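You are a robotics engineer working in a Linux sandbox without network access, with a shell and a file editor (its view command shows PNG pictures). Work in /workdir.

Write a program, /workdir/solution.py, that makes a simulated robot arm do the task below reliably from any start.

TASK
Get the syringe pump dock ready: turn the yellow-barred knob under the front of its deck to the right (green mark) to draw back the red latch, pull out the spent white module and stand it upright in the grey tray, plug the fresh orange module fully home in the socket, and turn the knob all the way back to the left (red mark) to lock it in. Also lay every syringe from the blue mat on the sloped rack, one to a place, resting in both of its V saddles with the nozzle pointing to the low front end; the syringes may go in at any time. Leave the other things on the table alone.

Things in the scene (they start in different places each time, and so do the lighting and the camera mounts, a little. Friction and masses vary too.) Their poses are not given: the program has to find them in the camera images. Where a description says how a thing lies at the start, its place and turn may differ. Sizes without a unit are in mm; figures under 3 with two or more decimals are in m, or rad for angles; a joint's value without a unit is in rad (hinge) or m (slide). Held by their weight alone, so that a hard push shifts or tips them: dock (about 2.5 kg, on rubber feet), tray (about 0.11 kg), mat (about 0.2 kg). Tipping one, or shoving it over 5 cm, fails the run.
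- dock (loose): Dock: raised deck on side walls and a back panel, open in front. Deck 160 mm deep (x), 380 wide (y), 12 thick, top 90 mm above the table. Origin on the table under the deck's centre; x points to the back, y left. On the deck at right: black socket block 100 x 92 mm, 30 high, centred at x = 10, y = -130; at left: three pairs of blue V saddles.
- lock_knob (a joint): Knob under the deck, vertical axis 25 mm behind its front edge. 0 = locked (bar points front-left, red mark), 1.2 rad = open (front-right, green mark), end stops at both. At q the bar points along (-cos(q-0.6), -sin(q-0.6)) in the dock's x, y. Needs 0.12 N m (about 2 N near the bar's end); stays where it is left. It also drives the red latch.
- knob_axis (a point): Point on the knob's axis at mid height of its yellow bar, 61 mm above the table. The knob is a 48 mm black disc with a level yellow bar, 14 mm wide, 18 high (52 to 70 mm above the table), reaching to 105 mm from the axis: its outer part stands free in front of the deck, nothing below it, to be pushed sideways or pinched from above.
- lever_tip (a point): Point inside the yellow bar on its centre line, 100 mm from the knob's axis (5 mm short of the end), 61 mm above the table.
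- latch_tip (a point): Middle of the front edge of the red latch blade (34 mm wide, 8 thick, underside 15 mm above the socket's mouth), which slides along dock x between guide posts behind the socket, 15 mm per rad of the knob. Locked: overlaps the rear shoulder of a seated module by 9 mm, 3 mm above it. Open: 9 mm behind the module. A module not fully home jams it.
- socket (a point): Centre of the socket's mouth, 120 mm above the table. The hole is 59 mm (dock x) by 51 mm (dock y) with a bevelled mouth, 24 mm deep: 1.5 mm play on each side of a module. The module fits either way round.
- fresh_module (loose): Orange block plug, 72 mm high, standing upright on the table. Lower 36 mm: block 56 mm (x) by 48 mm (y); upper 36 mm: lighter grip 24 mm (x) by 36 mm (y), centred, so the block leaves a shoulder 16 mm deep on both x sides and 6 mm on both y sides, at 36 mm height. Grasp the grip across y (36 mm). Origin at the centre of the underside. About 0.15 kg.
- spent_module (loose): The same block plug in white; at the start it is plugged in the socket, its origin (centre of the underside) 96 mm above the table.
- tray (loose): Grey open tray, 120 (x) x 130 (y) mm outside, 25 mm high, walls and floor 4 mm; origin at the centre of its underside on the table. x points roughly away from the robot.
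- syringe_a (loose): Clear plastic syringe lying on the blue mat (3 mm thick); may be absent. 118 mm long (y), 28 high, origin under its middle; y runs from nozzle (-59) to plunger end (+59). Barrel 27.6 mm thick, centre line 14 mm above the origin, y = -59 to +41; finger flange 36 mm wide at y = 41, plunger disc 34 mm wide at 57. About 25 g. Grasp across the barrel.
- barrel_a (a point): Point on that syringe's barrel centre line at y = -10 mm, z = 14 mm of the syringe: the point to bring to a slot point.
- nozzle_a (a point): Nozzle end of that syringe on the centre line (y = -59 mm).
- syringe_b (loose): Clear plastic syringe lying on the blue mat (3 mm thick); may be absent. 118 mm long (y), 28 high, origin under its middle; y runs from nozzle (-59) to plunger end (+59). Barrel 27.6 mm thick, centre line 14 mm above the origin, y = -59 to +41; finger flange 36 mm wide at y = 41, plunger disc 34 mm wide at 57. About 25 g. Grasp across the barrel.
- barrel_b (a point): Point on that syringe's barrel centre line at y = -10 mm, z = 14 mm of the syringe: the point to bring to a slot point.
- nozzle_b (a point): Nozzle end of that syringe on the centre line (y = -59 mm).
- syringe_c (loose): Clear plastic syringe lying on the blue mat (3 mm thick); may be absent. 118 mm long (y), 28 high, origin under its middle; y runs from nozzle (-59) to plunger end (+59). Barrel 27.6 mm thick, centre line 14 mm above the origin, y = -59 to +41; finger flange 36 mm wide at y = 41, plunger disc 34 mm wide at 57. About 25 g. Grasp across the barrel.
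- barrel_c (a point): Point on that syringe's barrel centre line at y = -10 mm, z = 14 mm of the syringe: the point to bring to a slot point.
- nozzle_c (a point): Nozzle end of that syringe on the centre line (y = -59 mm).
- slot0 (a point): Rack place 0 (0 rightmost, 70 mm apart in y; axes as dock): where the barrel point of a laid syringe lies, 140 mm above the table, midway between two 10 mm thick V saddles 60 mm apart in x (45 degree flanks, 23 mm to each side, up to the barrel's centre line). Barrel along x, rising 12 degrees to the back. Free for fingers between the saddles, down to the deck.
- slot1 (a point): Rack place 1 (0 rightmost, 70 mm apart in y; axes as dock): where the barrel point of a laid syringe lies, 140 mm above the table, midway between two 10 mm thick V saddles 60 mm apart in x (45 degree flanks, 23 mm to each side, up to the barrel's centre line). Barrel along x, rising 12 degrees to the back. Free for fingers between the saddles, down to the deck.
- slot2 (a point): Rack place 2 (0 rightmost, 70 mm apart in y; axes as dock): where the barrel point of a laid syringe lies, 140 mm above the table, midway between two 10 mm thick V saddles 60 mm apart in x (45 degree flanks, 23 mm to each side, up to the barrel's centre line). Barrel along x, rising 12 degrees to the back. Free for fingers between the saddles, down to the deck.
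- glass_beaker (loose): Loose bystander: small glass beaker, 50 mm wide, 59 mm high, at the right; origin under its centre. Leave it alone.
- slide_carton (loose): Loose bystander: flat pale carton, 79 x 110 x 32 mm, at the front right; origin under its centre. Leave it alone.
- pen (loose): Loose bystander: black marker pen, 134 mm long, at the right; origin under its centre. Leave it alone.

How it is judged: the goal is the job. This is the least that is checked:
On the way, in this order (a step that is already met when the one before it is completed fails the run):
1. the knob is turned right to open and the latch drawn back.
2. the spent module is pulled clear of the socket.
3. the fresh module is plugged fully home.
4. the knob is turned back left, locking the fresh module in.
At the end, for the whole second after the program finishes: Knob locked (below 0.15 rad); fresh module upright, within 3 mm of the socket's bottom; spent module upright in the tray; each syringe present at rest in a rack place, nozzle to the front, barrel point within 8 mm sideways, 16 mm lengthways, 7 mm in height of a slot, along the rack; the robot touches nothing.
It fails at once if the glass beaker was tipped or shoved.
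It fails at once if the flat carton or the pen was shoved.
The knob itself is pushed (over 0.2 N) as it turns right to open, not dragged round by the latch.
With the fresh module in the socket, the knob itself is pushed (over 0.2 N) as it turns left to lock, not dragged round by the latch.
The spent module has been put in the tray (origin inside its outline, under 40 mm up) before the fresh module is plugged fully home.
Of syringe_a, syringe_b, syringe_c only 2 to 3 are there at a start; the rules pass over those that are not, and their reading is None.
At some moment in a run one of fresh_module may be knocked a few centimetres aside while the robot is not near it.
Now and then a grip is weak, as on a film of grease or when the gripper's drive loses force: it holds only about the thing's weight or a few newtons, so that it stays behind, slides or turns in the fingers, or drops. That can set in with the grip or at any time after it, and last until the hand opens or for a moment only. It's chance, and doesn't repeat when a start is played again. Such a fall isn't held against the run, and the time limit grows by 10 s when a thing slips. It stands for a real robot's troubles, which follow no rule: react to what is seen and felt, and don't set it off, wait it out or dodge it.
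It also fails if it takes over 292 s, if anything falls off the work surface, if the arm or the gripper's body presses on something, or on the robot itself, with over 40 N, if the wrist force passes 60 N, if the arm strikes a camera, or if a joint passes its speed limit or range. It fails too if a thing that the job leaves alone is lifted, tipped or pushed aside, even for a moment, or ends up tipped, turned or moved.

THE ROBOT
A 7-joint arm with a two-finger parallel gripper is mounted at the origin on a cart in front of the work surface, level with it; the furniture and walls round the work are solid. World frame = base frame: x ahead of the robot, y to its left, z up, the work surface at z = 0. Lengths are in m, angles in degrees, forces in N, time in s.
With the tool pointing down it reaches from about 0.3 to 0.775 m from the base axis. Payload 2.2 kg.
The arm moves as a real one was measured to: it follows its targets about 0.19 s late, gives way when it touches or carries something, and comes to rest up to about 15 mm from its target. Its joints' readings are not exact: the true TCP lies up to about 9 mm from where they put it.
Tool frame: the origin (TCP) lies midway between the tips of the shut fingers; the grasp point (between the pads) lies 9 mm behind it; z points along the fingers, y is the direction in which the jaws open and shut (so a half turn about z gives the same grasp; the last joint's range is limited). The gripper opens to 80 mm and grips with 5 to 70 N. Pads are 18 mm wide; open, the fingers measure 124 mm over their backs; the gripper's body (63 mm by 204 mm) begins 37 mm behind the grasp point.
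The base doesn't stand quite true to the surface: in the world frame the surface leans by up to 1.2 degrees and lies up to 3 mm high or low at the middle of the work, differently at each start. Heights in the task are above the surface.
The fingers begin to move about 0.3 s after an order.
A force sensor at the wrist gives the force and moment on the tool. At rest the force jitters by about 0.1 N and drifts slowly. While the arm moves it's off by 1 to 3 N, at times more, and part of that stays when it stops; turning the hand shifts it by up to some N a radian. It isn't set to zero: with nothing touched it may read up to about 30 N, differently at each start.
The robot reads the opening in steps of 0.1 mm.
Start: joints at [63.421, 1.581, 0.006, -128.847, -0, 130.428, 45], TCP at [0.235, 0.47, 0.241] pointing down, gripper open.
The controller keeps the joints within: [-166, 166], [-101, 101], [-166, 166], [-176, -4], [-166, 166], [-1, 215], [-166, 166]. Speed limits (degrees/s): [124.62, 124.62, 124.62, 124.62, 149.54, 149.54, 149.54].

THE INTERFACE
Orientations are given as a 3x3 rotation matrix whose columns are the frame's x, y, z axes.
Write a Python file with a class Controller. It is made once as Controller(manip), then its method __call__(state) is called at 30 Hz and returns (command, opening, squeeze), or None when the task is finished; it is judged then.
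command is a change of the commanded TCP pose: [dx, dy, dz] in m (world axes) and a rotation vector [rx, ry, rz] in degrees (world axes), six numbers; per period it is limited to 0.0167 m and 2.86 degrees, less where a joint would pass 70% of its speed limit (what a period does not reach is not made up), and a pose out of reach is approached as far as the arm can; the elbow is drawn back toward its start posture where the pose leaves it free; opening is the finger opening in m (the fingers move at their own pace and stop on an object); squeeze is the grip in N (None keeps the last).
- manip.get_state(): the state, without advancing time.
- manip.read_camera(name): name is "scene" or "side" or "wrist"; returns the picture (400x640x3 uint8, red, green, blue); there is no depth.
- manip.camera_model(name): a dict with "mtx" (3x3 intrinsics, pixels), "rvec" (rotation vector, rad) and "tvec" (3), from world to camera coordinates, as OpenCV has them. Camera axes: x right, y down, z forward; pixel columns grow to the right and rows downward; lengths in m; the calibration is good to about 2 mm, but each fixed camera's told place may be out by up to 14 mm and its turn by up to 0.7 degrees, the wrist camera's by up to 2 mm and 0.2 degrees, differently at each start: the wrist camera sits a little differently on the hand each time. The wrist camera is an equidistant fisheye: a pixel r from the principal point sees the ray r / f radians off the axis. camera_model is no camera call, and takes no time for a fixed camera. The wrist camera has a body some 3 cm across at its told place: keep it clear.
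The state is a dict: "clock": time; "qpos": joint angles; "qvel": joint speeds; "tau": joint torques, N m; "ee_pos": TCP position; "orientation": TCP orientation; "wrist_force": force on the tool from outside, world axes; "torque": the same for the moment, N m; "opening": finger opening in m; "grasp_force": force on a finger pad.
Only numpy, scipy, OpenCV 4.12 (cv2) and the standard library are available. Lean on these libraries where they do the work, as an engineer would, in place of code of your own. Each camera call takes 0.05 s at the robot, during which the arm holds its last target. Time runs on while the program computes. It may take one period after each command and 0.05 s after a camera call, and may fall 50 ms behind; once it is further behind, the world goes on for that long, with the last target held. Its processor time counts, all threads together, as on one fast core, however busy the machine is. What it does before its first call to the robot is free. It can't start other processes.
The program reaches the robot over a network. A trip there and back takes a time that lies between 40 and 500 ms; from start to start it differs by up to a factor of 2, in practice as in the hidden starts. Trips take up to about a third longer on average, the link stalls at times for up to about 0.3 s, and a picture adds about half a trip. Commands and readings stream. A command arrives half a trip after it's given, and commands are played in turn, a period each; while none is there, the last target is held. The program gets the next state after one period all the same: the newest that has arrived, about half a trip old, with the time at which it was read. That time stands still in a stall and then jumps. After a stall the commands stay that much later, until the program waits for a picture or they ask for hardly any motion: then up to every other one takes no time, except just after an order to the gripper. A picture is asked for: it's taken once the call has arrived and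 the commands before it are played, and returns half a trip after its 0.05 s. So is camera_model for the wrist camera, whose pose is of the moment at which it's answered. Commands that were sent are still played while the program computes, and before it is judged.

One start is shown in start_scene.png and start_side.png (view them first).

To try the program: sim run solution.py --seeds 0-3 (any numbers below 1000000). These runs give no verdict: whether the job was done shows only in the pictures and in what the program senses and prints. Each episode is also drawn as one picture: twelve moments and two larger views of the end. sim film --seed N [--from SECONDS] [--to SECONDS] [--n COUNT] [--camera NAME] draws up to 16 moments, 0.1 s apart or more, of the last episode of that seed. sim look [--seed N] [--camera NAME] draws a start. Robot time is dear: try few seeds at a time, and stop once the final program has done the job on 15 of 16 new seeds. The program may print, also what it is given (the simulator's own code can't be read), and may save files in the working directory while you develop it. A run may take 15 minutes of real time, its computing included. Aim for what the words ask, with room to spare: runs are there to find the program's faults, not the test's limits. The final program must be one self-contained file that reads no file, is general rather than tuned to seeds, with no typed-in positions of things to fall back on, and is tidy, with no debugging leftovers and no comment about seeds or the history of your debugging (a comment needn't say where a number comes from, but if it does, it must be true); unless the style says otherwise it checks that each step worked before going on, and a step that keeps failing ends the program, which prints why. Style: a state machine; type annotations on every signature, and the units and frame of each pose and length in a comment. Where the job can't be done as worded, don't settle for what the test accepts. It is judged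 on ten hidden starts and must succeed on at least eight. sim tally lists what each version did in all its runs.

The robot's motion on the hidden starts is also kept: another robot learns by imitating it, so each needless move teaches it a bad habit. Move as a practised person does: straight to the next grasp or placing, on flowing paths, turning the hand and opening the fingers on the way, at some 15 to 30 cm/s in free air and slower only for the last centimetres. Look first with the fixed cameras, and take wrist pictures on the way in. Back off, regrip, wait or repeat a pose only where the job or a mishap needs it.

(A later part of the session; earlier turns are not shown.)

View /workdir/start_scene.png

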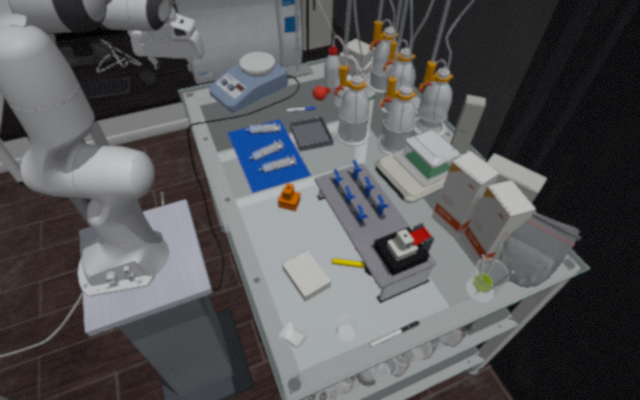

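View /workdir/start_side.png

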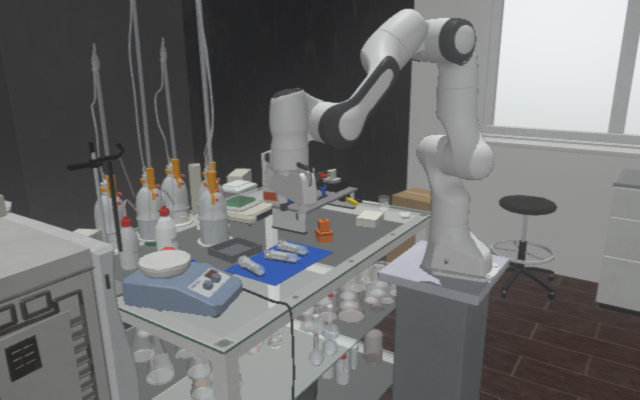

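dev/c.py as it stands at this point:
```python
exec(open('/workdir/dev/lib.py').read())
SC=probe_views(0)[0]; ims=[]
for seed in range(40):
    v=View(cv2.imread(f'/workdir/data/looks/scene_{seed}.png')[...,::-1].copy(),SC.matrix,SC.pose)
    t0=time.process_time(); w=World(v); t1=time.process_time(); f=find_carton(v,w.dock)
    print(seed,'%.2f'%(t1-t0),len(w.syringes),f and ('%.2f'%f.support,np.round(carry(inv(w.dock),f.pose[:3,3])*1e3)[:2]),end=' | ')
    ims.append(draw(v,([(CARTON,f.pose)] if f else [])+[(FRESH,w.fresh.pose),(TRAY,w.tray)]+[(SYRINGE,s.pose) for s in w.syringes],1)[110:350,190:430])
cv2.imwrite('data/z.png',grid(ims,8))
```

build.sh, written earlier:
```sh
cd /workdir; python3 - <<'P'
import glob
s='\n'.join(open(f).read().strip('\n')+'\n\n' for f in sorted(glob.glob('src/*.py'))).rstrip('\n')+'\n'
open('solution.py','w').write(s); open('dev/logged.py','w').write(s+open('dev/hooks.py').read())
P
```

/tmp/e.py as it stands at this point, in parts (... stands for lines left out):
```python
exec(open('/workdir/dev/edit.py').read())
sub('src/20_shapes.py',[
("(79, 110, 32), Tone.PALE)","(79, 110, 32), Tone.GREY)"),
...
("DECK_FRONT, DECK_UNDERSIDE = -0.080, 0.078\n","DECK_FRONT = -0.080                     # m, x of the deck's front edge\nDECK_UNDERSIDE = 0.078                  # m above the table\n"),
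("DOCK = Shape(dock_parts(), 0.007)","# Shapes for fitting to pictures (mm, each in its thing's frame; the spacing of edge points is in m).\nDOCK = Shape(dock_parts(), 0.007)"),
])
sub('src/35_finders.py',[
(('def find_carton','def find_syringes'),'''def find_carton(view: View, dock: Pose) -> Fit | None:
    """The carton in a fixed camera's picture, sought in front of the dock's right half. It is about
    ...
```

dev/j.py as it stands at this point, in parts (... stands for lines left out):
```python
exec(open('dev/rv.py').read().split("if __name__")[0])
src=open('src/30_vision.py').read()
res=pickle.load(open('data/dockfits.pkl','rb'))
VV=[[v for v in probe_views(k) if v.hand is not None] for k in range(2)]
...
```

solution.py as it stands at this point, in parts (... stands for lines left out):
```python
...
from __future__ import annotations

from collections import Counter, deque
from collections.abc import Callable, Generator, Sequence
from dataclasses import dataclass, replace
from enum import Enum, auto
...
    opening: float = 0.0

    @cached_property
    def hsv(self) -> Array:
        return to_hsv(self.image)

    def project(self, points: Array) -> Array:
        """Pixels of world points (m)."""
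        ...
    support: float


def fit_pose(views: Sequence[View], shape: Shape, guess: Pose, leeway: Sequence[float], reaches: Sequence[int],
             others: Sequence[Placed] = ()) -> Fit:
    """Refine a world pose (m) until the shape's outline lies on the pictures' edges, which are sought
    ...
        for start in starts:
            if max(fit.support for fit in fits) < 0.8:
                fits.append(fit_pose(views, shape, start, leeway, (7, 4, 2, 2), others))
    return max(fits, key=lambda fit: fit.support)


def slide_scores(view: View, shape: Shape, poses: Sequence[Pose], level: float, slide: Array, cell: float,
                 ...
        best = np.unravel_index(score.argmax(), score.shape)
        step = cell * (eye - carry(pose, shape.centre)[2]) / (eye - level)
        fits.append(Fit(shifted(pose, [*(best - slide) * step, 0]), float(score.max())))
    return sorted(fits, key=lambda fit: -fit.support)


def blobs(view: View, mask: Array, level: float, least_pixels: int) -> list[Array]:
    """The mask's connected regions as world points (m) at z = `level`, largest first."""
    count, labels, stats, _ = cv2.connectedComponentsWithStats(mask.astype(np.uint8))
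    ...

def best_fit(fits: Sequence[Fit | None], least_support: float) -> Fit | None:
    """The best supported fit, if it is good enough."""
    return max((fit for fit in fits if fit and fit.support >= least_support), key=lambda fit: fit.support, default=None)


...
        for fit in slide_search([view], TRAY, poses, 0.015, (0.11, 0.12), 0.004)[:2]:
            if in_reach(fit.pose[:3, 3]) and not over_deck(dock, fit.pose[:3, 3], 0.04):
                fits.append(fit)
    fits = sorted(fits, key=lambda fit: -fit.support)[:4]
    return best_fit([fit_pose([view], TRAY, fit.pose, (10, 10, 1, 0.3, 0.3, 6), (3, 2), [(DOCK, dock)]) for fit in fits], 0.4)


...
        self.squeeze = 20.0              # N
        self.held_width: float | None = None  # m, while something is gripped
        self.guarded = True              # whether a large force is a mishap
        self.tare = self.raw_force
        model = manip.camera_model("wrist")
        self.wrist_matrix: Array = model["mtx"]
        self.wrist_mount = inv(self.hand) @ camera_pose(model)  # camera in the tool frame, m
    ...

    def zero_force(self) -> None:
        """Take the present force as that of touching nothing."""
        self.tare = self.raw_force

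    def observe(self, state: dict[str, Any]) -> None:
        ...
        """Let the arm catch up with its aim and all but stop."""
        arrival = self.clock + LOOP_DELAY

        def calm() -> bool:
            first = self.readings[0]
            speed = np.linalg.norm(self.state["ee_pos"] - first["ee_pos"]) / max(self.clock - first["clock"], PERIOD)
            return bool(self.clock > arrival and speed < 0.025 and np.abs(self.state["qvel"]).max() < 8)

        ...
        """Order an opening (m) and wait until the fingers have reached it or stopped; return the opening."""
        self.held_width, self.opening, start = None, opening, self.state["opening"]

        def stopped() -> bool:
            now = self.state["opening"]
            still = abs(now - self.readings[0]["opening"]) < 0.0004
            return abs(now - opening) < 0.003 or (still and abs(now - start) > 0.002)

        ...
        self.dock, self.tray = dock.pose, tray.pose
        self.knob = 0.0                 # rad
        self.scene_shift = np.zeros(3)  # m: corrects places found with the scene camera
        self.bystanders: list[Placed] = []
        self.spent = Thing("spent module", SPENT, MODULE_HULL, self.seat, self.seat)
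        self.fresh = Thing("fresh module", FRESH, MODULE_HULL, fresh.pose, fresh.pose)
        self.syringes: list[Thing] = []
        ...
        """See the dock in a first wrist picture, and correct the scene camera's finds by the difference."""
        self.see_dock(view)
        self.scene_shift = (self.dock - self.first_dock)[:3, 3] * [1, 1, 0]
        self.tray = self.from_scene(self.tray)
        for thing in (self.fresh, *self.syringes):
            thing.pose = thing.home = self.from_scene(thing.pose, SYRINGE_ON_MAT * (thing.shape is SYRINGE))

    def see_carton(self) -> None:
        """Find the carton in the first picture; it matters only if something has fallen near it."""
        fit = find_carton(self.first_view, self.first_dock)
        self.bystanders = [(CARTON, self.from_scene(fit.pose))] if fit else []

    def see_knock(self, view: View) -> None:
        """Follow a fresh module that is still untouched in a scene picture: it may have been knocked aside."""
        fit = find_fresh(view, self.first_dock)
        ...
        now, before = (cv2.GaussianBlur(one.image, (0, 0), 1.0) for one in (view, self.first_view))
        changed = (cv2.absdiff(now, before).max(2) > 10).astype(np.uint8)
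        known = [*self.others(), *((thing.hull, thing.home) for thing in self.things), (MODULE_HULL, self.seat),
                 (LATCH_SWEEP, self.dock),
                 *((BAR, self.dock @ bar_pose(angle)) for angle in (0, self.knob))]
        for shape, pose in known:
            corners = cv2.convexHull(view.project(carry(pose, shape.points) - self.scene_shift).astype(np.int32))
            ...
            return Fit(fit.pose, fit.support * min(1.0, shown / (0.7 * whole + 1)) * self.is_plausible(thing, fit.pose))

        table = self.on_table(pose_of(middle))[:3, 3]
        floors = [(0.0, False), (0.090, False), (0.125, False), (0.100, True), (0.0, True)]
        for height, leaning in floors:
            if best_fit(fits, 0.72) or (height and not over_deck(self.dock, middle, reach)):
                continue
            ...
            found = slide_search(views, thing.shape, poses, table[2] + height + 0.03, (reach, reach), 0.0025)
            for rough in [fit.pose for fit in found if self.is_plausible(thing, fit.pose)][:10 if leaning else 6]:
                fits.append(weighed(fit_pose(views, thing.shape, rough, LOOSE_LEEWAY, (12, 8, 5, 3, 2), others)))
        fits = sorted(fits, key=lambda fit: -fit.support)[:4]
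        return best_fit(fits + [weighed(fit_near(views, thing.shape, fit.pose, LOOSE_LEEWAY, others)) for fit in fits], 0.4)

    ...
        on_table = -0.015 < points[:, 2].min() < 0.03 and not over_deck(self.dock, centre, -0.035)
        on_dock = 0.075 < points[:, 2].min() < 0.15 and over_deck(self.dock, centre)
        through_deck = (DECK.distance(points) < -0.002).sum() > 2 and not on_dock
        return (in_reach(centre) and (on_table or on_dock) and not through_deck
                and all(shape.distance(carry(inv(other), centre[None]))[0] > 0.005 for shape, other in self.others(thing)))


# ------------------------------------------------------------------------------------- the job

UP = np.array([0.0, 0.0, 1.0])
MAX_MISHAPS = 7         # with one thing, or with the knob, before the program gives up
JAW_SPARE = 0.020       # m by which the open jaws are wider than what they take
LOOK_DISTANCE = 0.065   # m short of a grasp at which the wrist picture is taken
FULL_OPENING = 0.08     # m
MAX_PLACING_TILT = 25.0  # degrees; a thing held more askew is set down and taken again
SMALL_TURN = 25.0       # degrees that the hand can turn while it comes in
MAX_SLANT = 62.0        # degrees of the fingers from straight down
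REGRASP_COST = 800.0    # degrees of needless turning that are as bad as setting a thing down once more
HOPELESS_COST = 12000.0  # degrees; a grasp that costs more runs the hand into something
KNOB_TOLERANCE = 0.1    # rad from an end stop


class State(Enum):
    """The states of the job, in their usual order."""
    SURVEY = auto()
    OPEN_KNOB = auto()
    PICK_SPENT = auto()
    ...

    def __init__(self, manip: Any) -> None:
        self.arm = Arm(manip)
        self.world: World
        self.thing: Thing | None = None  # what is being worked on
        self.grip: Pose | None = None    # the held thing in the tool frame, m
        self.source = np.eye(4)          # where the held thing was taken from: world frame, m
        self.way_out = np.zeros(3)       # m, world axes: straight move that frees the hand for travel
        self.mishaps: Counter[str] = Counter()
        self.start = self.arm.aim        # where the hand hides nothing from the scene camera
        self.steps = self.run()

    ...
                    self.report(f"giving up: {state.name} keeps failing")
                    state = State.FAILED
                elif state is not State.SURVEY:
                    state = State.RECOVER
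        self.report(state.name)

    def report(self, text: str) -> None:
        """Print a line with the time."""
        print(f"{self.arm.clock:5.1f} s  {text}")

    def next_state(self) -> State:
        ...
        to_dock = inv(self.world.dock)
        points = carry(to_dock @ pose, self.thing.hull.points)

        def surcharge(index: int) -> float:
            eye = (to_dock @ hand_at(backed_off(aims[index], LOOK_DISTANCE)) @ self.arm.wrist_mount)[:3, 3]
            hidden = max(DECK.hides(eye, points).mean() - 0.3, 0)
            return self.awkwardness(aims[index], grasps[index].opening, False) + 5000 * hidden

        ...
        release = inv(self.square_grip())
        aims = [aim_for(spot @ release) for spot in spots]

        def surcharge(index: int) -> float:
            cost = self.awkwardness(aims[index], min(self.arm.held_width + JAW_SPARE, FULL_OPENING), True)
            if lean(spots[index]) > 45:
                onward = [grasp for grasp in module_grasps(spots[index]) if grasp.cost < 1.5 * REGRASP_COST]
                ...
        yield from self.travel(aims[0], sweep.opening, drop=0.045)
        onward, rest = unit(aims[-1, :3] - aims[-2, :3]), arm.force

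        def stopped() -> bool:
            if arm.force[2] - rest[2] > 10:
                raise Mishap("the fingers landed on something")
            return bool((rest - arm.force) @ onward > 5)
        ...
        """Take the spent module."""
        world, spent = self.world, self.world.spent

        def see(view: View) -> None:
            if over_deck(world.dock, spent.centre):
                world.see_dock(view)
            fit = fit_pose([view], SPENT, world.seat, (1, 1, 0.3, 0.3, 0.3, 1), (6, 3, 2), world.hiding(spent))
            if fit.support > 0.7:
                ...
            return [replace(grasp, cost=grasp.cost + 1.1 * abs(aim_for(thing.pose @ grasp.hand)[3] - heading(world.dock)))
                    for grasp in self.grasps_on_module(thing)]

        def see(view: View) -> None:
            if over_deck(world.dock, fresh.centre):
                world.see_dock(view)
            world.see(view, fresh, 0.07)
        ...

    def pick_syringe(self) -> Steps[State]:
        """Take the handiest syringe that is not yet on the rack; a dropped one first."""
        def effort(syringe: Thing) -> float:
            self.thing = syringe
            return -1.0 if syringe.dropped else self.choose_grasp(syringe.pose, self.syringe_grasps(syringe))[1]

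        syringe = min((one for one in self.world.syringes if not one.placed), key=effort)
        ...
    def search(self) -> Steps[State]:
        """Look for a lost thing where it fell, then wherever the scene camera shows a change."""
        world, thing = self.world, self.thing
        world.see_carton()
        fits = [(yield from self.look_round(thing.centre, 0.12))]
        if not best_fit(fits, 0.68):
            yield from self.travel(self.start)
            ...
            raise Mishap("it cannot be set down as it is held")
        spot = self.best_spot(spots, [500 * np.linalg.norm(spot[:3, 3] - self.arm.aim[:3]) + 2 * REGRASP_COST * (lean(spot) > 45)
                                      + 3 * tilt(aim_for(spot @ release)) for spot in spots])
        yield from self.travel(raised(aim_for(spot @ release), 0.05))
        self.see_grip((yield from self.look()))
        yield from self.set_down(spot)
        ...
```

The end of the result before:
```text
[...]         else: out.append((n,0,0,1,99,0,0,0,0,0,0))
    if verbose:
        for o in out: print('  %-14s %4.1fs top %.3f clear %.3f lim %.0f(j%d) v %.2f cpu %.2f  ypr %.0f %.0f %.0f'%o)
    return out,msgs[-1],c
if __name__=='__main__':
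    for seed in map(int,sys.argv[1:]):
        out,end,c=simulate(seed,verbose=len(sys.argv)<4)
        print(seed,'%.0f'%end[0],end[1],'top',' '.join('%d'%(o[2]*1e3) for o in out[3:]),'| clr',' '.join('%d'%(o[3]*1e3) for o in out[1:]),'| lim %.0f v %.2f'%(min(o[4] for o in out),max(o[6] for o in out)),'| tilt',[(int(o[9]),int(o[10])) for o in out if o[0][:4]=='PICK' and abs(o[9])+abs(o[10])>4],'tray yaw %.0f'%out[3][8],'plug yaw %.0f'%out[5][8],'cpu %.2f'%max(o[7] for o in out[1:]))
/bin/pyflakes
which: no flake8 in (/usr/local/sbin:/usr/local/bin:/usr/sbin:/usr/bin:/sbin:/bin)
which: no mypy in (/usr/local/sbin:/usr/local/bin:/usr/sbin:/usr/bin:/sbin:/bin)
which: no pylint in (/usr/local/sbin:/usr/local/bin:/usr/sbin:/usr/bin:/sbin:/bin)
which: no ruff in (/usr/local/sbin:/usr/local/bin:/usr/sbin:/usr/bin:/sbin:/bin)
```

```bash
cd /workdir && cat > /tmp/e.py <<'E'
exec(open('/workdir/dev/edit.py').read())
sub('src/50_world.py',[
(('    def see_carton','    def see_knock'),''),
("        self.bystanders: list[Placed] = []\n","        carton = find_carton(view, dock.pose)\n        self.bystanders: list[Placed] = [(CARTON, carton.pose)] if carton else []\n"),
("        self.tray = self.from_scene(self.tray)\n","        self.tray = self.from_scene(self.tray)\n        self.bystanders = [(shape, self.from_scene(pose)) for shape, pose in self.bystanders]\n"),
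])
sub('src/60_task.py',[
("        world.see_carton()\n",""),
(("UP = np.array","\n\nclass State"),'''UP = np.array([0.0, 0.0, 1.0])
MAX_MISHAPS = 7          # with one thing, or with the knob, before the program gives up
LAST_START = 285.0       # s; no step is begun later than this
JAW_SPARE = 0.020        # m by which the open jaws are wider than what they take
LOOK_DISTANCE = 0.065    # m short of a grasp at which the wrist picture is taken
FULL_OPENING = 0.08      # m
MAX_PLACING_TILT = 25.0  # degrees; a thing held more askew is set down and taken again
SMALL_TURN = 25.0        # degrees that the hand can turn while it comes in
MAX_SLANT = 62.0         # degrees of the fingers from straight down
REGRASP_COST = 800.0     # degrees of needless turning that are as bad as setting a thing down once more
HOPELESS_COST = 12000.0  # degrees; a grasp that costs more runs the hand into something
KNOB_TOLERANCE = 0.1     # rad from an end stop
'''),
('''                    state = State.RECOVER
        self.report(state.name)
''','''                    state = State.RECOVER
            if state in handlers and self.arm.clock > LAST_START:
                self.report(f"giving up: no time is left for {state.name}")
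                state = State.FAILED
        self.report(state.name)
'''),
])
E
python3 /tmp/e.py; sh build.sh; pyflakes solution.py; awk 'length>120{print FILENAME": "FNR": "$0}' src/*.py
python3 - <<'E'
import ast,re
s=open('/workdir/solution.py').read(); t=ast.parse(s)
for n in ast.walk(t):
    if isinstance(n,ast.FunctionDef):
        miss=[a.arg for a in n.args.args if a.annotation is None and a.arg!='self']
        if miss or n.returns is None: print('annot',n.name,miss)
        if not ast.get_docstring(n): print('nodoc',n.name,n.lineno)
    if isinstance(n,(ast.FunctionDef,ast.ClassDef)) and len(re.findall(r'\b'+n.name+r'\b',s))<2: print('unused',n.name)
for n in t.body:
    if isinstance(n,ast.Assign):
        for x in ast.walk(n.targets[0]):
            if isinstance(x,ast.Name) and len(re.findall(r'\b'+x.id+r'\b',s))<2: print('unused',x.id)
E
```

```bash
cd /workdir && export OMP_NUM_THREADS=1; for r in "0 9" "10 19" "20 29" "30 39"; do python3 dev/kin.py $(seq $r) > /tmp/k_${r// /_}.txt 2>&1 & done; wait; cat /tmp/k_0_9.txt /tmp/k_10_19.txt /tmp/k_20_29.txt /tmp/k_30_39.txt
```

```text
src/40_arm.py: 119:         aims[:, 4:] = np.outer(np.maximum(1 - across / 0.3, 0), start[4:]) + np.outer(np.maximum(1 - (1 - across) / 0.3, 0), end[4:])
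src/40_arm.py: 149:     limits = dense[:, 6], 1 / np.clip(np.interp(marks, marks[some], effort), 1, 30), np.sqrt(ACCELERATION / (bend + 1e-6))
src/50_world.py: 226:         changed = cv2.morphologyEx(cv2.morphologyEx(changed, cv2.MORPH_OPEN, np.ones((3, 3))), cv2.MORPH_CLOSE, np.ones((9, 9)))
src/50_world.py: 227:         low, high = ([blob.mean(0) + self.scene_shift for blob in blobs(view, changed, level, 25)] for level in (0.025, 0.125))
src/50_world.py: 237:             shown, whole = (sum(len(contour(view, thing.shape, fit.pose, cover)[0]) for view in views) for cover in (others, ()))
src/50_world.py: 246:             poses = [spun(pose, heading(self.dock)) for pose in resting_poses(thing, table + [0, 0, height], step, leaning)]
src/50_world.py: 251:         return best_fit(fits + [weighed(fit_near(views, thing.shape, fit.pose, LOOSE_LEEWAY, others)) for fit in fits], 0.4)
src/50_world.py: 260:                 and all(shape.distance(carry(inv(other), centre[None]))[0] > 0.005 for shape, other in self.others(thing)))
src/60_task.py: 286:         index, cost = self.cheapest(aims, [grasp.cost for grasp in grasps] + lined_up * turned * REGRASP_COST, surcharge)
src/60_task.py: 351:             rough = sorted((fit_pose([view], shape, guess, leeway, (14, 7, 3)) for guess in guesses), key=lambda fit: -fit.support)
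src/60_task.py: 425:         aims = np.array([self.round_knob(angle, sweep.radius, height, yaw) for angle, height, yaw in zip(angles, heights, yaws)])
src/60_task.py: 504:             return [replace(grasp, cost=grasp.cost + 1.1 * abs(aim_for(thing.pose @ grasp.hand)[3] - heading(world.dock)))
src/60_task.py: 684:                 near = fit and any(np.linalg.norm((carry(fit.pose, thing.hull.centre) - point)[:2]) < 0.045 for point in changes)
src/60_task.py: 714:         spot = self.best_spot(spots, [500 * np.linalg.norm(spot[:3, 3] - self.arm.aim[:3]) + 2 * REGRASP_COST * (lean(spot) > 45)
nodoc __init__ 146
nodoc hsv 331
nodoc __init__ 785
nodoc __init__ 1320
nodoc __call__ 1331
unused __call__
nodoc calm 891
nodoc stopped 917
nodoc surcharge 1488
nodoc surcharge 1582
nodoc stopped 1637
nodoc see 1678
nodoc see 1715
nodoc effort 1790
nodoc see 1796
```

```text
0 54 DONE top 229 119 224 199 104 183 184 184 225 | clr 0 0 -14 8 -14 0 0 -5 3 -5 3 | lim 24 v 0.50 | tilt [] tray yaw 176 plug yaw 3 cpu 0.22
1 54 DONE top 229 116 240 195 144 183 184 184 225 | clr 0 0 -14 8 -14 0 0 -5 3 -5 3 | lim 17 v 0.52 | tilt [] tray yaw 171 plug yaw 7 cpu 0.35
2 69 DONE top 229 119 244 199 103 183 183 183 184 184 225 | clr 0 0 -14 8 -14 -1 0 -5 3 -5 3 -5 3 | lim 21 v 0.43 | tilt [] tray yaw 171 plug yaw 2 cpu 0.31
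3 56 DONE top 229 117 244 199 103 182 183 182 223 | clr 0 0 -14 8 -14 0 0 -5 3 -5 3 | lim 16 v 0.52 | tilt [] tray yaw 171 plug yaw 88 cpu 0.20
4 56 DONE top 229 115 240 195 144 183 184 184 225 | clr 0 0 -14 8 -14 0 0 -5 3 -5 3 | lim 17 v 0.52 | tilt [] tray yaw 179 plug yaw 4 cpu 0.29
5 64 DONE top 229 117 224 199 104 182 183 182 183 182 223 | clr 0 0 -14 8 -14 -1 0 -5 3 -5 3 -5 3 | lim 15 v 0.52 | tilt [] tray yaw 175 plug yaw 83 cpu 0.35
6 55 DONE top 209 117 224 199 103 182 183 182 223 | clr 0 0 -14 8 -14 0 0 -5 3 -5 3 | lim 20 v 0.42 | tilt [] tray yaw 169 plug yaw -3 cpu 0.37
7 55 DONE top 229 135 223 177 103 182 183 182 223 | clr 0 0 -14 1 -14 0 0 -5 3 -5 3 | lim 15 v 0.52 | tilt [(-14, 0)] tray yaw 178 plug yaw -3 cpu 0.36
8 56 DONE top 209 137 244 199 103 182 183 182 223 | clr 0 0 -14 8 -14 0 0 -5 3 -5 3 | lim 14 v 0.52 | tilt [] tray yaw 175 plug yaw 96 cpu 0.32
9 67 DONE top 229 115 220 195 104 183 184 184 184 184 225 | clr -1 0 -14 8 -14 0 0 -5 3 -5 3 -5 3 | lim 24 v 0.47 | tilt [] tray yaw 176 plug yaw 4 cpu 0.40
10 69 DONE top 229 119 244 200 104 183 184 184 184 184 225 | clr -1 0 -14 8 -14 -1 0 -5 3 -5 3 -5 3 | lim 19 v 0.52 | tilt [] tray yaw 172 plug yaw 95 cpu 0.25
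11 65 DONE top 229 117 244 199 103 182 182 182 182 182 223 | clr 0 0 -14 8 -14 0 0 -5 3 -5 3 -5 3 | lim 17 v 0.52 | tilt [] tray yaw 181 plug yaw 80 cpu 0.22
12 63 DONE top 229 119 224 199 104 183 183 183 184 184 225 | clr 0 0 -14 8 -14 0 0 -5 3 -5 3 -5 3 | lim 21 v 0.42 | tilt [] tray yaw 177 plug yaw -9 cpu 0.36
13 56 DONE top 209 135 220 195 104 183 184 184 225 | clr -1 0 -14 8 -14 0 0 -5 3 -5 3 | lim 24 v 0.52 | tilt [] tray yaw 178 plug yaw -5 cpu 0.35
14 65 DONE top 209 118 224 199 103 182 183 181 181 183 224 | clr 0 0 -14 8 -14 0 0 -5 3 -5 7 -5 3 | lim 21 v 0.43 | tilt [] tray yaw 174 plug yaw 96 cpu 0.42
15 67 DONE top 229 119 224 199 104 183 183 183 184 184 225 | clr 0 0 -14 8 -14 0 0 -5 3 -5 3 -5 3 | lim 20 v 0.42 | tilt [] tray yaw 181 plug yaw -1 cpu 0.25
16 57 DONE top 229 117 224 199 103 182 182 183 224 | clr -1 0 -14 8 -14 0 0 -5 3 -5 4 | lim 21 v 0.41 | tilt [(0, -12)] tray yaw 182 plug yaw -5 cpu 0.31
17 62 DONE top 209 118 224 199 103 183 183 183 183 183 224 | clr 0 0 -14 8 -14 0 0 -5 3 -5 3 -5 3 | lim 20 v 0.41 | tilt [] tray yaw 179 plug yaw 7 cpu 0.37
18 57 DONE top 209 116 224 199 103 181 182 181 222 | clr 0 0 -14 8 -14 -1 0 -5 3 -5 3 | lim 20 v 0.47 | tilt [] tray yaw 169 plug yaw 93 cpu 0.29
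19 54 DONE top 209 135 223 197 103 182 182 181 222 | clr -1 0 -14 0 -14 -1 0 -5 3 -5 3 | lim 24 v 0.48 | tilt [(-14, 0)] tray yaw 173 plug yaw 80 cpu 0.36
20 53 DONE top 209 118 224 199 104 183 184 184 225 | clr 0 0 -14 8 -14 0 0 -5 3 -5 3 | lim 20 v 0.46 | tilt [] tray yaw 173 plug yaw 2 cpu 0.22
21 66 DONE top 209 117 224 199 103 182 182 182 182 182 223 | clr 0 0 -14 8 -14 -1 0 -5 3 -5 3 -5 3 | lim 22 v 0.46 | tilt [] tray yaw 172 plug yaw -2 cpu 0.30
22 69 DONE top 229 134 220 195 103 183 183 183 183 183 224 | clr -1 0 -14 8 -14 0 0 -5 3 -5 3 -5 3 | lim 20 v 0.46 | tilt [] tray yaw 178 plug yaw 3 cpu 0.35
23 63 DONE top 209 134 220 195 103 183 183 183 183 183 224 | clr 0 0 -14 8 -14 0 0 -5 3 -5 3 -5 3 | lim 24 v 0.43 | tilt [] tray yaw 171 plug yaw 2 cpu 0.39
24 55 DONE top 209 118 224 199 103 183 183 183 224 | clr 0 0 -14 8 -14 0 0 -5 3 -5 3 | lim 19 v 0.52 | tilt [] tray yaw 172 plug yaw 1 cpu 0.26
25 55 DONE top 209 132 220 195 103 181 182 181 222 | clr -1 0 -14 8 -14 0 0 -5 3 -5 3 | lim 17 v 0.46 | tilt [] tray yaw 179 plug yaw -2 cpu 0.28
26 65 DONE top 229 119 224 199 104 183 183 184 184 184 225 | clr 0 0 -14 8 -14 -1 0 -5 3 -5 3 -5 3 | lim 22 v 0.52 | tilt [] tray yaw 181 plug yaw 4 cpu 0.27
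27 58 DONE top 229 119 244 199 124 183 184 184 225 | clr 0 0 -14 8 -14 -1 0 -5 3 -5 3 | lim 20 v 0.42 | tilt [] tray yaw 177 plug yaw 5 cpu 0.20
28 66 DONE top 209 116 222 197 103 182 183 183 183 183 224 | clr 0 0 -14 5 -14 0 0 -5 3 -5 3 -5 3 | lim 22 v 0.52 | tilt [(14, 0)] tray yaw 181 plug yaw -7 cpu 0.36
29 66 DONE top 229 133 220 195 103 182 182 182 182 182 223 | clr -1 0 -14 8 -14 0 0 -5 3 -5 3 -5 3 | lim 21 v 0.47 | tilt [] tray yaw 171 plug yaw 2 cpu 0.23
30 63 DONE top 209 119 224 199 103 183 183 183 184 184 225 | clr -1 0 -14 8 -14 -1 0 -5 3 -5 3 -5 3 | lim 22 v 0.41 | tilt [] tray yaw 181 plug yaw 1 cpu 0.22
31 68 DONE top 229 113 240 195 103 183 184 182 182 182 223 | clr 0 0 -14 7 -14 0 0 -5 4 -5 3 -5 3 | lim 18 v 0.52 | tilt [(0, 12)] tray yaw 174 plug yaw -2 cpu 0.24
32 58 DONE top 229 134 220 195 124 183 183 183 224 | clr 0 0 -14 5 -14 -1 0 -5 3 -5 3 | lim 16 v 0.51 | tilt [] tray yaw 177 plug yaw -3 cpu 0.23
33 66 DONE top 209 118 224 199 104 183 183 183 184 184 225 | clr 0 0 -14 8 -14 0 0 -5 3 -5 3 -5 3 | lim 24 v 0.49 | tilt [] tray yaw 172 plug yaw -3 cpu 0.39
34 65 DONE top 209 113 220 195 103 182 182 182 182 182 223 | clr 0 0 -14 8 -14 0 0 -5 3 -5 3 -5 3 | lim 22 v 0.45 | tilt [] tray yaw 173 plug yaw 1 cpu 0.37
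35 65 DONE top 230 119 225 199 104 183 184 184 184 184 225 | clr 0 0 -14 8 -14 0 0 -5 3 -5 3 -5 3 | lim 19 v 0.52 | tilt [] tray yaw 172 plug yaw 7 cpu 0.27
36 56 DONE top 229 118 224 199 124 185 185 184 225 | clr -1 0 -14 8 -14 0 0 -6 4 -5 3 | lim 19 v 0.52 | tilt [(0, -12)] tray yaw 172 plug yaw -3 cpu 0.21
37 65 DONE top 229 116 224 199 103 182 182 182 182 182 223 | clr 0 0 -14 8 -14 0 0 -5 3 -5 3 -5 3 | lim 14 v 0.52 | tilt [] tray yaw 176 plug yaw 1 cpu 0.26
38 58 DONE top 229 134 220 195 123 183 183 183 224 | clr 0 0 -14 8 -14 0 0 -5 3 -5 3 | lim 16 v 0.52 | tilt [] tray yaw 176 plug yaw 91 cpu 0.38
39 55 DONE top 209 113 220 195 103 182 183 182 223 | clr -1 0 -14 8 -14 0 0 -5 3 -5 3 | lim 23 v 0.47 | tilt [] tray yaw 179 plug yaw -5 cpu 0.35
```

```bash
cd /workdir && cat > /tmp/e.py <<'E'
exec(open('/workdir/dev/edit.py').read())
sub('src/30_vision.py',[
('''    def hsv(self) -> Array:
''','''    def hsv(self) -> Array:
        """The picture as hue, saturation and value."""
'''),
('''def fit_pose(views''','''def ranked(fits: Iterable[Fit]) -> list[Fit]:
    """The fits, best supported first."""
    return sorted(fits, key=lambda fit: -fit.support)


def fit_pose(views'''),
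("    return max(fits, key=lambda fit: fit.support)\n","    return ranked(fits)[0]\n"),
("    return sorted(fits, key=lambda fit: -fit.support)\n\n\ndef blobs","    return ranked(fits)\n\n\ndef blobs"),
])
sub('src/00_head.py',[("Callable, Generator, Sequence","Callable, Generator, Iterable, Sequence")])
sub('src/35_finders.py',[
("    fits = sorted(fits, key=lambda fit: -fit.support)[:4]\n","    fits = ranked(fits)[:4]\n"),
("    return max((fit for fit in fits if fit and fit.support >= least_support), key=lambda fit: fit.support, default=None)",
 "    good = ranked(fit for fit in fits if fit and fit.support >= least_support)\n    return good[0] if good else None"),
])
sub('src/40_arm.py',[
("        aims[:, 4:] = np.outer(np.maximum(1 - across / 0.3, 0), start[4:]) + np.outer(np.maximum(1 - (1 - across) / 0.3, 0), end[4:])\n",
 "        leaving, arriving = (np.maximum(1 - share / 0.3, 0) for share in (across, 1 - across))\n        aims[:, 4:] = np.outer(leaving, start[4:]) + np.outer(arriving, end[4:])\n"),
("    limits = dense[:, 6], 1 / np.clip(np.interp(marks, marks[some], effort), 1, 30), np.sqrt(ACCELERATION / (bend + 1e-6))\n    squares = np.min(limits, 0) ** 2\n",
 "    by_joints = 1 / np.clip(np.interp(marks, marks[some], effort), 1, 30)\n    squares = np.min([dense[:, 6], by_joints, np.sqrt(ACCELERATION / (bend + 1e-6))], 0) ** 2  # of the speeds\n"),
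("        self.tare = self.raw_force\n        model","        self.tare = self.raw_force       # N, world axes\n        model"),
])
sub('src/50_world.py',[
("        changed = cv2.morphologyEx(cv2.morphologyEx(changed, cv2.MORPH_OPEN, np.ones((3, 3))), cv2.MORPH_CLOSE, np.ones((9, 9)))\n        low, high = ([blob.mean(0) + self.scene_shift for blob in blobs(view, changed, level, 25)] for level in (0.025, 0.125))\n",
 "        changed = cv2.morphologyEx(changed, cv2.MORPH_OPEN, np.ones((3, 3)))\n        changed = cv2.morphologyEx(changed, cv2.MORPH_CLOSE, np.ones((9, 9)))\n        low, high = ([blob.mean(0) + self.scene_shift for blob in blobs(view, changed, level, 25)]\n                     for level in (0.025, 0.125))  # m: on the table, on the deck\n"),
("            shown, whole = (sum(len(contour(view, thing.shape, fit.pose, cover)[0]) for view in views) for cover in (others, ()))\n",
 "            shown, whole = (sum(len(contour(view, thing.shape, fit.pose, cover)[0]) for view in views)\n                            for cover in (others, ()))\n"),
("            poses = [spun(pose, heading(self.dock)) for pose in resting_poses(thing, table + [0, 0, height], step, leaning)]\n",
 "            poses = [spun(pose, heading(self.dock))\n                     for pose in resting_poses(thing, table + [0, 0, height], step, leaning)]\n"),
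("        fits = sorted(fits, key=lambda fit: -fit.support)[:4]\n        return best_fit(fits + [weighed(fit_near(views, thing.shape, fit.pose, LOOSE_LEEWAY, others)) for fit in fits], 0.4)",
 "        fits += [weighed(fit_near(views, thing.shape, fit.pose, LOOSE_LEEWAY, others)) for fit in ranked(fits)[:4]]\n        return best_fit(fits, 0.4)"),
("        floors = [(0.0, False), (0.090, False), (0.125, False), (0.100, True), (0.0, True)]\n",
 "        # Height (m above the table) of what it may rest on, and whether it leans on something else.\n        floors = [(0.0, False), (0.090, False), (0.125, False), (0.100, True), (0.0, True)]\n"),
("        return (in_reach(centre) and (on_table or on_dock) and not through_deck\n                and all(shape.distance(carry(inv(other), centre[None]))[0] > 0.005 for shape, other in self.others(thing)))",
 "        apart = all(shape.distance(carry(inv(other), centre[None]))[0] > 0.005 for shape, other in self.others(thing))\n        return in_reach(centre) and (on_table or on_dock) and apart and not through_deck"),
("                 (LATCH_SWEEP, self.dock),\n                 *((BAR,","                 (LATCH_SWEEP, self.dock), *((BAR,"),
])
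sub('src/60_task.py',[
("        index, cost = self.cheapest(aims, [grasp.cost for grasp in grasps] + lined_up * turned * REGRASP_COST, surcharge)\n",
 "        costs = np.array([grasp.cost for grasp in grasps]) + lined_up * turned * REGRASP_COST\n        index, cost = self.cheapest(aims, costs, surcharge)\n"),
("sorted((fit_pose([view], shape, guess, leeway, (14, 7, 3)) for guess in guesses), key=lambda fit: -fit.support)","ranked(fit_pose([view], shape, guess, leeway, (14, 7, 3)) for guess in guesses)"),
("        aims = np.array([self.round_knob(angle, sweep.radius, height, yaw) for angle, height, yaw in zip(angles, heights, yaws)])\n",
 "        aims = np.array([self.round_knob(angle, sweep.radius, height, yaw)\n                         for angle, height, yaw in zip(angles, heights, yaws)])\n"),
("            return [replace(grasp, cost=grasp.cost + 1.1 * abs(aim_for(thing.pose @ grasp.hand)[3] - heading(world.dock)))\n                    for grasp in self.grasps_on_module(thing)]\n",
 "            options = self.grasps_on_module(thing)\n            turns = [abs(aim_for(thing.pose @ grasp.hand)[3] - heading(world.dock)) for grasp in options]\n            return [replace(grasp, cost=grasp.cost + 1.1 * turn) for grasp, turn in zip(options, turns)]\n"),
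("                near = fit and any(np.linalg.norm((carry(fit.pose, thing.hull.centre) - point)[:2]) < 0.045 for point in changes)\n",
 "                near = fit and any(np.linalg.norm((carry(fit.pose, thing.hull.centre) - point)[:2]) < 0.045\n                                   for point in changes)\n"),
(("        spot = self.best_spot(spots, [500","        yield from self.travel(raised(aim_for(spot @ release), 0.05))"),
 "        costs = [500 * np.linalg.norm(spot[:3, 3] - self.arm.aim[:3]) + 2 * REGRASP_COST * (lean(spot) > 45)\n                 + 3 * tilt(aim_for(spot @ release)) for spot in spots]\n        spot = self.best_spot(spots, costs)\n"),
('''        def surcharge(index: int) -> float:
            eye''','''        def surcharge(index: int) -> float:
            """Cost (degrees) of an awkward grasp, and of one from which the deck hides the thing."""
            eye'''),
('''        def surcharge(index: int) -> float:
            cost =''','''        def surcharge(index: int) -> float:
            """Cost (degrees) of an awkward release, and of an awkward next grasp."""
            cost ='''),
('''        def stopped() -> bool:
            if arm.force[2]''','''        def stopped() -> bool:
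            """Whether the bar pushes back as it does at its end stop."""
            if arm.force[2]'''),
('''        def see(view: View) -> None:
            if over_deck(world.dock, spent.centre):''','''        def see(view: View) -> None:
            """Find the module: in the socket, or else where it was last known to be."""
            if over_deck(world.dock, spent.centre):'''),
('''        def see(view: View) -> None:
            if over_deck(world.dock, fresh.centre):''','''        def see(view: View) -> None:
            """Find the module, farther afield than other things."""
            if over_deck(world.dock, fresh.centre):'''),
('''        def effort(syringe: Thing) -> float:
''','''        def effort(syringe: Thing) -> float:
            """Cost (degrees) of taking this syringe next."""
'''),
('''        def see(view: View) -> None:
            if over_deck(self.world.dock, syringe.centre):''','''        def see(view: View) -> None:
            """Find the syringe, and the dock if it lies on that."""
            if over_deck(self.world.dock, syringe.centre):'''),
("        self.world: World\n","        self.world: World                # made by the survey\n"),
("# where the hand hides nothing from the scene camera","# aim at which the hand hides nothing from the scene camera"),
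])
sub('src/40_arm.py',[
('''        def calm() -> bool:
''','''        def calm() -> bool:
            """Whether the last command has had time to act, and the arm is slow."""
'''),
('''        def stopped() -> bool:
            now''','''        def stopped() -> bool:
            """Whether the fingers are there, or have moved and come to rest."""
            now'''),
])
E
python3 /tmp/e.py; sh build.sh; pyflakes solution.py; awk 'length>120{print FILENAME": "FNR": "$0}' src/*.py; export OMP_NUM_THREADS=1; cat dev/kin2.py | tail -25; (python3 dev/kin2.py 0 1 2 3 4 5 > /tmp/a.txt 2>&1 & python3 dev/kin3.py 0 1 2 3 4 5 > /tmp/b.txt 2>&1 & python3 dev/kin.py 0 7 > /tmp/c.txt 2>&1 & python3 dev/c.py > /tmp/d.txt 2>&1 & wait); cut -c1-330 /tmp/a.txt /tmp/b.txt /tmp/c.txt; cat /tmp/d.txt
```

```text
        w=c.world; th=getattr(w,which)
        if not done and c.thing is th and st['s'].startswith('PICK') and c.grip is None and (which=='spent' or w.spent.placed):
            pass
    _ns=Controller.next_state
    def ns(c):
        w=c.world; th=getattr(w,which); s=_ns(c)
        if not done and s is (State.PICK_SPENT if which=='spent' else State.PICK_FRESH):
            a,b=(w.seat[:3,3],w.tray[:3,3]) if which=='spent' else (th.home[:3,3],w.seat[:3,3])
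            for _ in range(500):
                p=a+(b-a)*rng.random()+rng.normal(0,.05,3); p[2]=.09 if over_deck(w.dock,p) else 0
                P=resting_poses(th,p); i=rng.integers(12,len(P)) if rng.random()<.6 else rng.integers(12,len(P)-12); P=P[i]
                d=w.distance(carry(P,th.hull.points)+[0,0,.006],th).min()
                if d>0.001 and p[0]<w.dock[0,3]+.06 and (p[2]==0 or over_deck(w.dock,p,-.02)): break
            th.pose=P; th.dropped=True; done['p']=(np.round(carry(inv(w.dock),th.centre)*1e3),'lean %.0f dir %.0f'%(lean(P),np.degrees(np.arctan2(P[1,2],P[0,2]))))
        if done and th.placed: return State.DONE
        return s
    Controller.next_state=ns
    try: out,end,c=simulate(seed,verbose=verbose)
    finally: Controller.next_state=_ns
    i=[j for j,o in enumerate(out) if o[0]=='PICK_'+which.upper()][0]; o=out[i:]
    print(k,which,*done['p'],end[1],'|',' '.join('%s(%.0fs c%d l%.0f:j%d y%.0f p%.0f)'%(x[0][:4],x[1],x[3]*1e3,x[4],x[5],x[8],x[9]) if x[1] else x[0][-22:] for x in o[:-1][:7]),'v%.2f'%max(x[6] for x in o),'cpu %.1f'%max(x[7] for x in o),flush=True)
for k in map(int,sys.argv[1:]):
    try: scenario(k,len(sys.argv)==2)
    except Exception as e:
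        import traceback; print(k,traceback.format_exc()[-400:])
0 te
  File "<string>", line 1338, in __call__
  File "<string>", line 1353, in run
  File "<string>", line 1673, in open_knob
  File "<string>", line 1658, in turn_knob
  File "/workdir/dev/kin2.py", line 16, in ns
    P=resting_poses(th,p); i=rng.integers(12,len(P)) if rng.random()<.6 else rng.integers(12,len(P)-12); P=P[i]
TypeError: resting_poses() missing 1 required positional argument: 'step'

1  File "<string>", line 1338, in __call__
  File "<string>", line 1353, in run
  File "<string>", line 1713, in stow_spent
  File "<string>", line 1622, in check_placed
  File "/workdir/dev/kin2.py", line 16, in ns
    P=resting_poses(th,p); i=rng.integers(12,len(P)) if rng.random()<.6 else rng.integers(12,len(P)-12); P=P[i]
TypeError: resting_poses() missing 1 required positional argument: 'step'

2 te
  File "<string>", line 1338, in __call__
  File "<string>", line 1353, in run
  File "<string>", line 1673, in open_knob
  File "<string>", line 1658, in turn_knob
  File "/workdir/dev/kin2.py", line 16, in ns
    P=resting_poses(th,p); i=rng.integers(12,len(P)) if rng.random()<.6 else rng.integers(12,len(P)-12); P=P[i]
TypeError: resting_poses() missing 1 required positional argument: 'step'

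3  File "<string>", line 1338, in __call__
  File "<string>", line 1353, in run
  File "<string>", line 1713, in stow_spent
  File "<string>", line 1622, in check_placed
  File "/workdir/dev/kin2.py", line 16, in ns
    P=resting_poses(th,p); i=rng.integers(12,len(P)) if rng.random()<.6 else rng.integers(12,len(P)-12); P=P[i]
TypeError: resting_poses() missing 1 required positional argument: 'step'

4 te
  File "<string>", line 1338, in __call__
  File "<string>", line 1353, in run
  File "<string>", line 1673, in open_knob
  File "<string>", line 1658, in turn_knob
  File "/workdir/dev/kin2.py", line 16, in ns
    P=resting_poses(th,p); i=rng.integers(12,len(P)) if rng.random()<.6 else rng.integers(12,len(P)-12); P=P[i]
TypeError: resting_poses() missing 1 required positional argument: 'step'

5  File "<string>", line 1338, in __call__
  File "<string>", line 1353, in run
  File "<string>", line 1713, in stow_spent
  File "<string>", line 1622, in check_placed
  File "/workdir/dev/kin2.py", line 16, in ns
    P=resting_poses(th,p); i=rng.integers(12,len(P)) if rng.random()<.6 else rng.integers(12,len(P)-12); P=P[i]
TypeError: resting_poses() missing 1 required positional argument: 'step'

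0 fresh [-78.  29.  36.] lean 0 dir 11 DONE | PICK(5s c3 l16:j6 y183 p28) PULL(2s c5 l12:j6 y183 p28) PICK(4s c9 l12:j6 y191 p0) v0.54 cpu 0.4
1 fresh [-84. 151.  36.] lean 0 dir 33 DONE | PICK(5s c0 l8:j7 y187 p7) PULL(2s c0 l8:j7 y187 p7) PICK(6s c7 l9:j7 y33 p0) v0.52 cpu 0.5
2 fresh [-97.  34.  36.] lean 0 dir 148 DONE | PICK(5s c6 l5:j7 y182 p7) PULL(2s c6 l6:j7 y182 p7) PICK(4s c5 l6:j7 y148 p15) v0.51 cpu 0.2
3 fresh [-106.   23.   36.] lean 0 dir 143 DONE | PICK(5s c8 l6:j7 y178 p7) PULL(1s c9 l7:j7 y178 p7) PICK(4s c5 l8:j7 y143 p15) v0.52 cpu 0.1
4 fresh [-63.  72.  36.] lean 0 dir 180 DONE | PICK(6s c-1 l-18:j6 y184 p42) PULL(2s c0 l-17:j6 y184 p42) PICK(5s c9 l-17:j6 y180 p-0) v0.68 cpu 0.2
5 fresh [-70. 125.  36.] lean 0 dir 86 DONE | PICK(6s c0 l2:j5 y173 p35) PULL(2s c0 l11:j5 y173 p35) PICK(6s c9 l12:j5 y176 p-0) v1.04 cpu 0.3
  SURVEY          3.8s top 0.242 clear 0.040 lim 24(j4) v 0.27 cpu 0.67  ypr 3 -0 0
  OPEN_KNOB       3.7s top 0.170 clear -0.001 lim 44(j4) v 0.22 cpu 0.02  ypr 3 -0 0
  PICK_SPENT      3.5s top 0.210 clear 0.000 lim 51(j4) v 0.42 cpu 0.03  ypr 3 -0 0
  STOW_SPENT      7.1s top 0.230 clear -0.015 lim 43(j4) v 0.27 cpu 0.22  ypr 176 0 -0
  PICK_FRESH      4.6s top 0.119 clear 0.008 lim 28(j4) v 0.35 cpu 0.09  ypr 96 -0 -0
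  PLUG_FRESH      6.9s top 0.225 clear -0.015 lim 29(j4) v 0.37 cpu 0.02  ypr 3 -0 0
  LOCK_KNOB       4.5s top 0.200 clear -0.001 lim 47(j4) v 0.40 cpu 0.04  ypr -9 0 0
  PICK_SYRINGE    5.0s top 0.104 clear -0.000 lim 35(j4) v 0.20 cpu 0.08  ypr 46 -0 0
  LAY_SYRINGE     4.7s top 0.184 clear -0.006 lim 45(j4) v 0.25 cpu 0.02  ypr 3 -12 0
  PICK_SYRINGE    4.4s top 0.184 clear 0.004 lim 31(j4) v 0.50 cpu 0.05  ypr -53 0 0
  LAY_SYRINGE     4.4s top 0.184 clear -0.006 lim 32(j4) v 0.50 cpu 0.02  ypr 3 -12 0
  INSPECT         1.6s top 0.225 clear 0.004 lim 52(j4) v 0.17 cpu 0.02  ypr 3 -12 0
0 54 DONE top 229 119 224 199 104 183 184 184 225 | clr 0 0 -14 8 -14 0 0 -5 3 -5 3 | lim 24 v 0.50 | tilt [] tray yaw 176 plug yaw 3 cpu 0.22
  SURVEY          3.9s top 0.242 clear 0.040 lim 15(j4) v 0.28 cpu 0.68  ypr -3 0 -0
  OPEN_KNOB       3.7s top 0.170 clear 0.000 lim 30(j4) v 0.28 cpu 0.03  ypr -3 0 -0
  PICK_SPENT      3.5s top 0.210 clear 0.001 lim 37(j4) v 0.36 cpu 0.05  ypr -3 0 -0
  STOW_SPENT      7.1s top 0.230 clear -0.015 lim 28(j4) v 0.28 cpu 0.34  ypr 178 -0 -0
  PICK_FRESH      6.0s top 0.136 clear 0.002 lim 18(j4) v 0.28 cpu 0.10  ypr 44 -15 0
  PLUG_FRESH      6.3s top 0.223 clear -0.015 lim 20(j4) v 0.49 cpu 0.02  ypr -3 -15 -0
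  LOCK_KNOB       4.5s top 0.178 clear -0.001 lim 32(j4) v 0.34 cpu 0.02  ypr -15 0 -0
  PICK_SYRINGE    4.8s top 0.104 clear 0.001 lim 18(j4) v 0.31 cpu 0.04  ypr -17 0 -0
  LAY_SYRINGE     4.7s top 0.183 clear -0.006 lim 28(j4) v 0.37 cpu 0.02  ypr -3 -12 -0
  PICK_SYRINGE    4.5s top 0.183 clear 0.004 lim 21(j4) v 0.26 cpu 0.03  ypr 79 0 0
  LAY_SYRINGE     4.8s top 0.183 clear -0.006 lim 22(j4) v 0.52 cpu 0.02  ypr 177 12 0
  INSPECT         1.6s top 0.224 clear 0.004 lim 32(j7) v 0.20 cpu 0.01  ypr 177 12 0
7 55 DONE top 229 135 223 177 103 182 183 182 223 | clr 0 0 -14 1 -14 0 0 -5 3 -5 3 | lim 15 v 0.52 | tilt [(-14, 0)] tray yaw 178 plug yaw -3 cpu 0.34
0 0.57 2 ('0.97', array([-282.,  -76.])) | 1 0.37 2 ('0.96', array([-196.,  -52.])) | 2 0.38 3 ('0.96', array([-214.,  -75.])) | 3 0.37 2 None | 4 0.38 2 ('0.96', array([-237.,  -22.])) | 5 0.40 3 ('0.96', array([-199., -135.])) | 6 0.44 2 ('0.97', array([-248., -110.])) | 7 0.38 2 ('0.93', array([-171., -133.])) | 8 0.41 2 ('0.97', array([-251.,  -84.])) | 9 0.41 3 ('0.96', array([-281.,  -28.])) | 10 0.41 3 ('0.94', array([-252.,  -53.])) | 11 0.43 3 ('0.99', array([-195., -114.])) | 12 0.44 3 ('0.96', array([-237., -133.])) | 13 0.62 2 ('0.97', array([-259., -145.])) | 14 0.69 3 ('0.97', array([-289.,  -62.])) | 15 0.70 3 ('0.96', array([-236.,   18.])) | 16 0.69 2 ('0.96', array([-239.,  -88.])) | 17 0.76 3 ('0.97', array([-270.,  -40.])) | 18 0.49 2 ('0.78', array([-263.,  -14.])) | 19 0.48 2 ('0.96', array([-216., -143.])) | 20 0.47 2 ('0.97', array([-212.,  -98.])) | 21 0.52 3 ('0.99', array([-254.,  -93.])) | 22 0.50 3 ('0.96', array([-252.,  -37.])) | 23 0.48 3 ('0.96', array([-257.,  -62.])) | 24 0.54 2 ('0.97', array([-241.,  -61.])) | 25 0.56 2 ('0.96', array([-189.,  -85.])) | 26 0.47 3 ('0.99', array([-266.,  -57.])) | 27 0.42 2 ('0.94', array([-238.,  -46.])) | 28 0.52 3 ('0.94', array([-229., -120.])) | 29 0.52 3 ('0.87', array([-218.,  -81.])) | 30 0.51 3 ('0.94', array([-288.,  -76.])) | 31 0.54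 3 ('0.94', array([-202.,  -10.])) | 32 0.57 2 ('0.96', array([-213.,  -62.])) | 33 0.74 3 ('0.94', array([-261.,  -98.])) | 34 0.55 3 ('0.82', array([-227., -142.])) | 35 0.47 3 ('0.87', array([-250.,  -26.])) | 36 0.44 2 ('0.96', array([-216.,  -75.])) | 37 0.55 3 None | 38 0.63 2 ('0.92', array([-230.,   16.])) | 39 0.67 2 ('0.97', array([-222.,  -71.])) |
```

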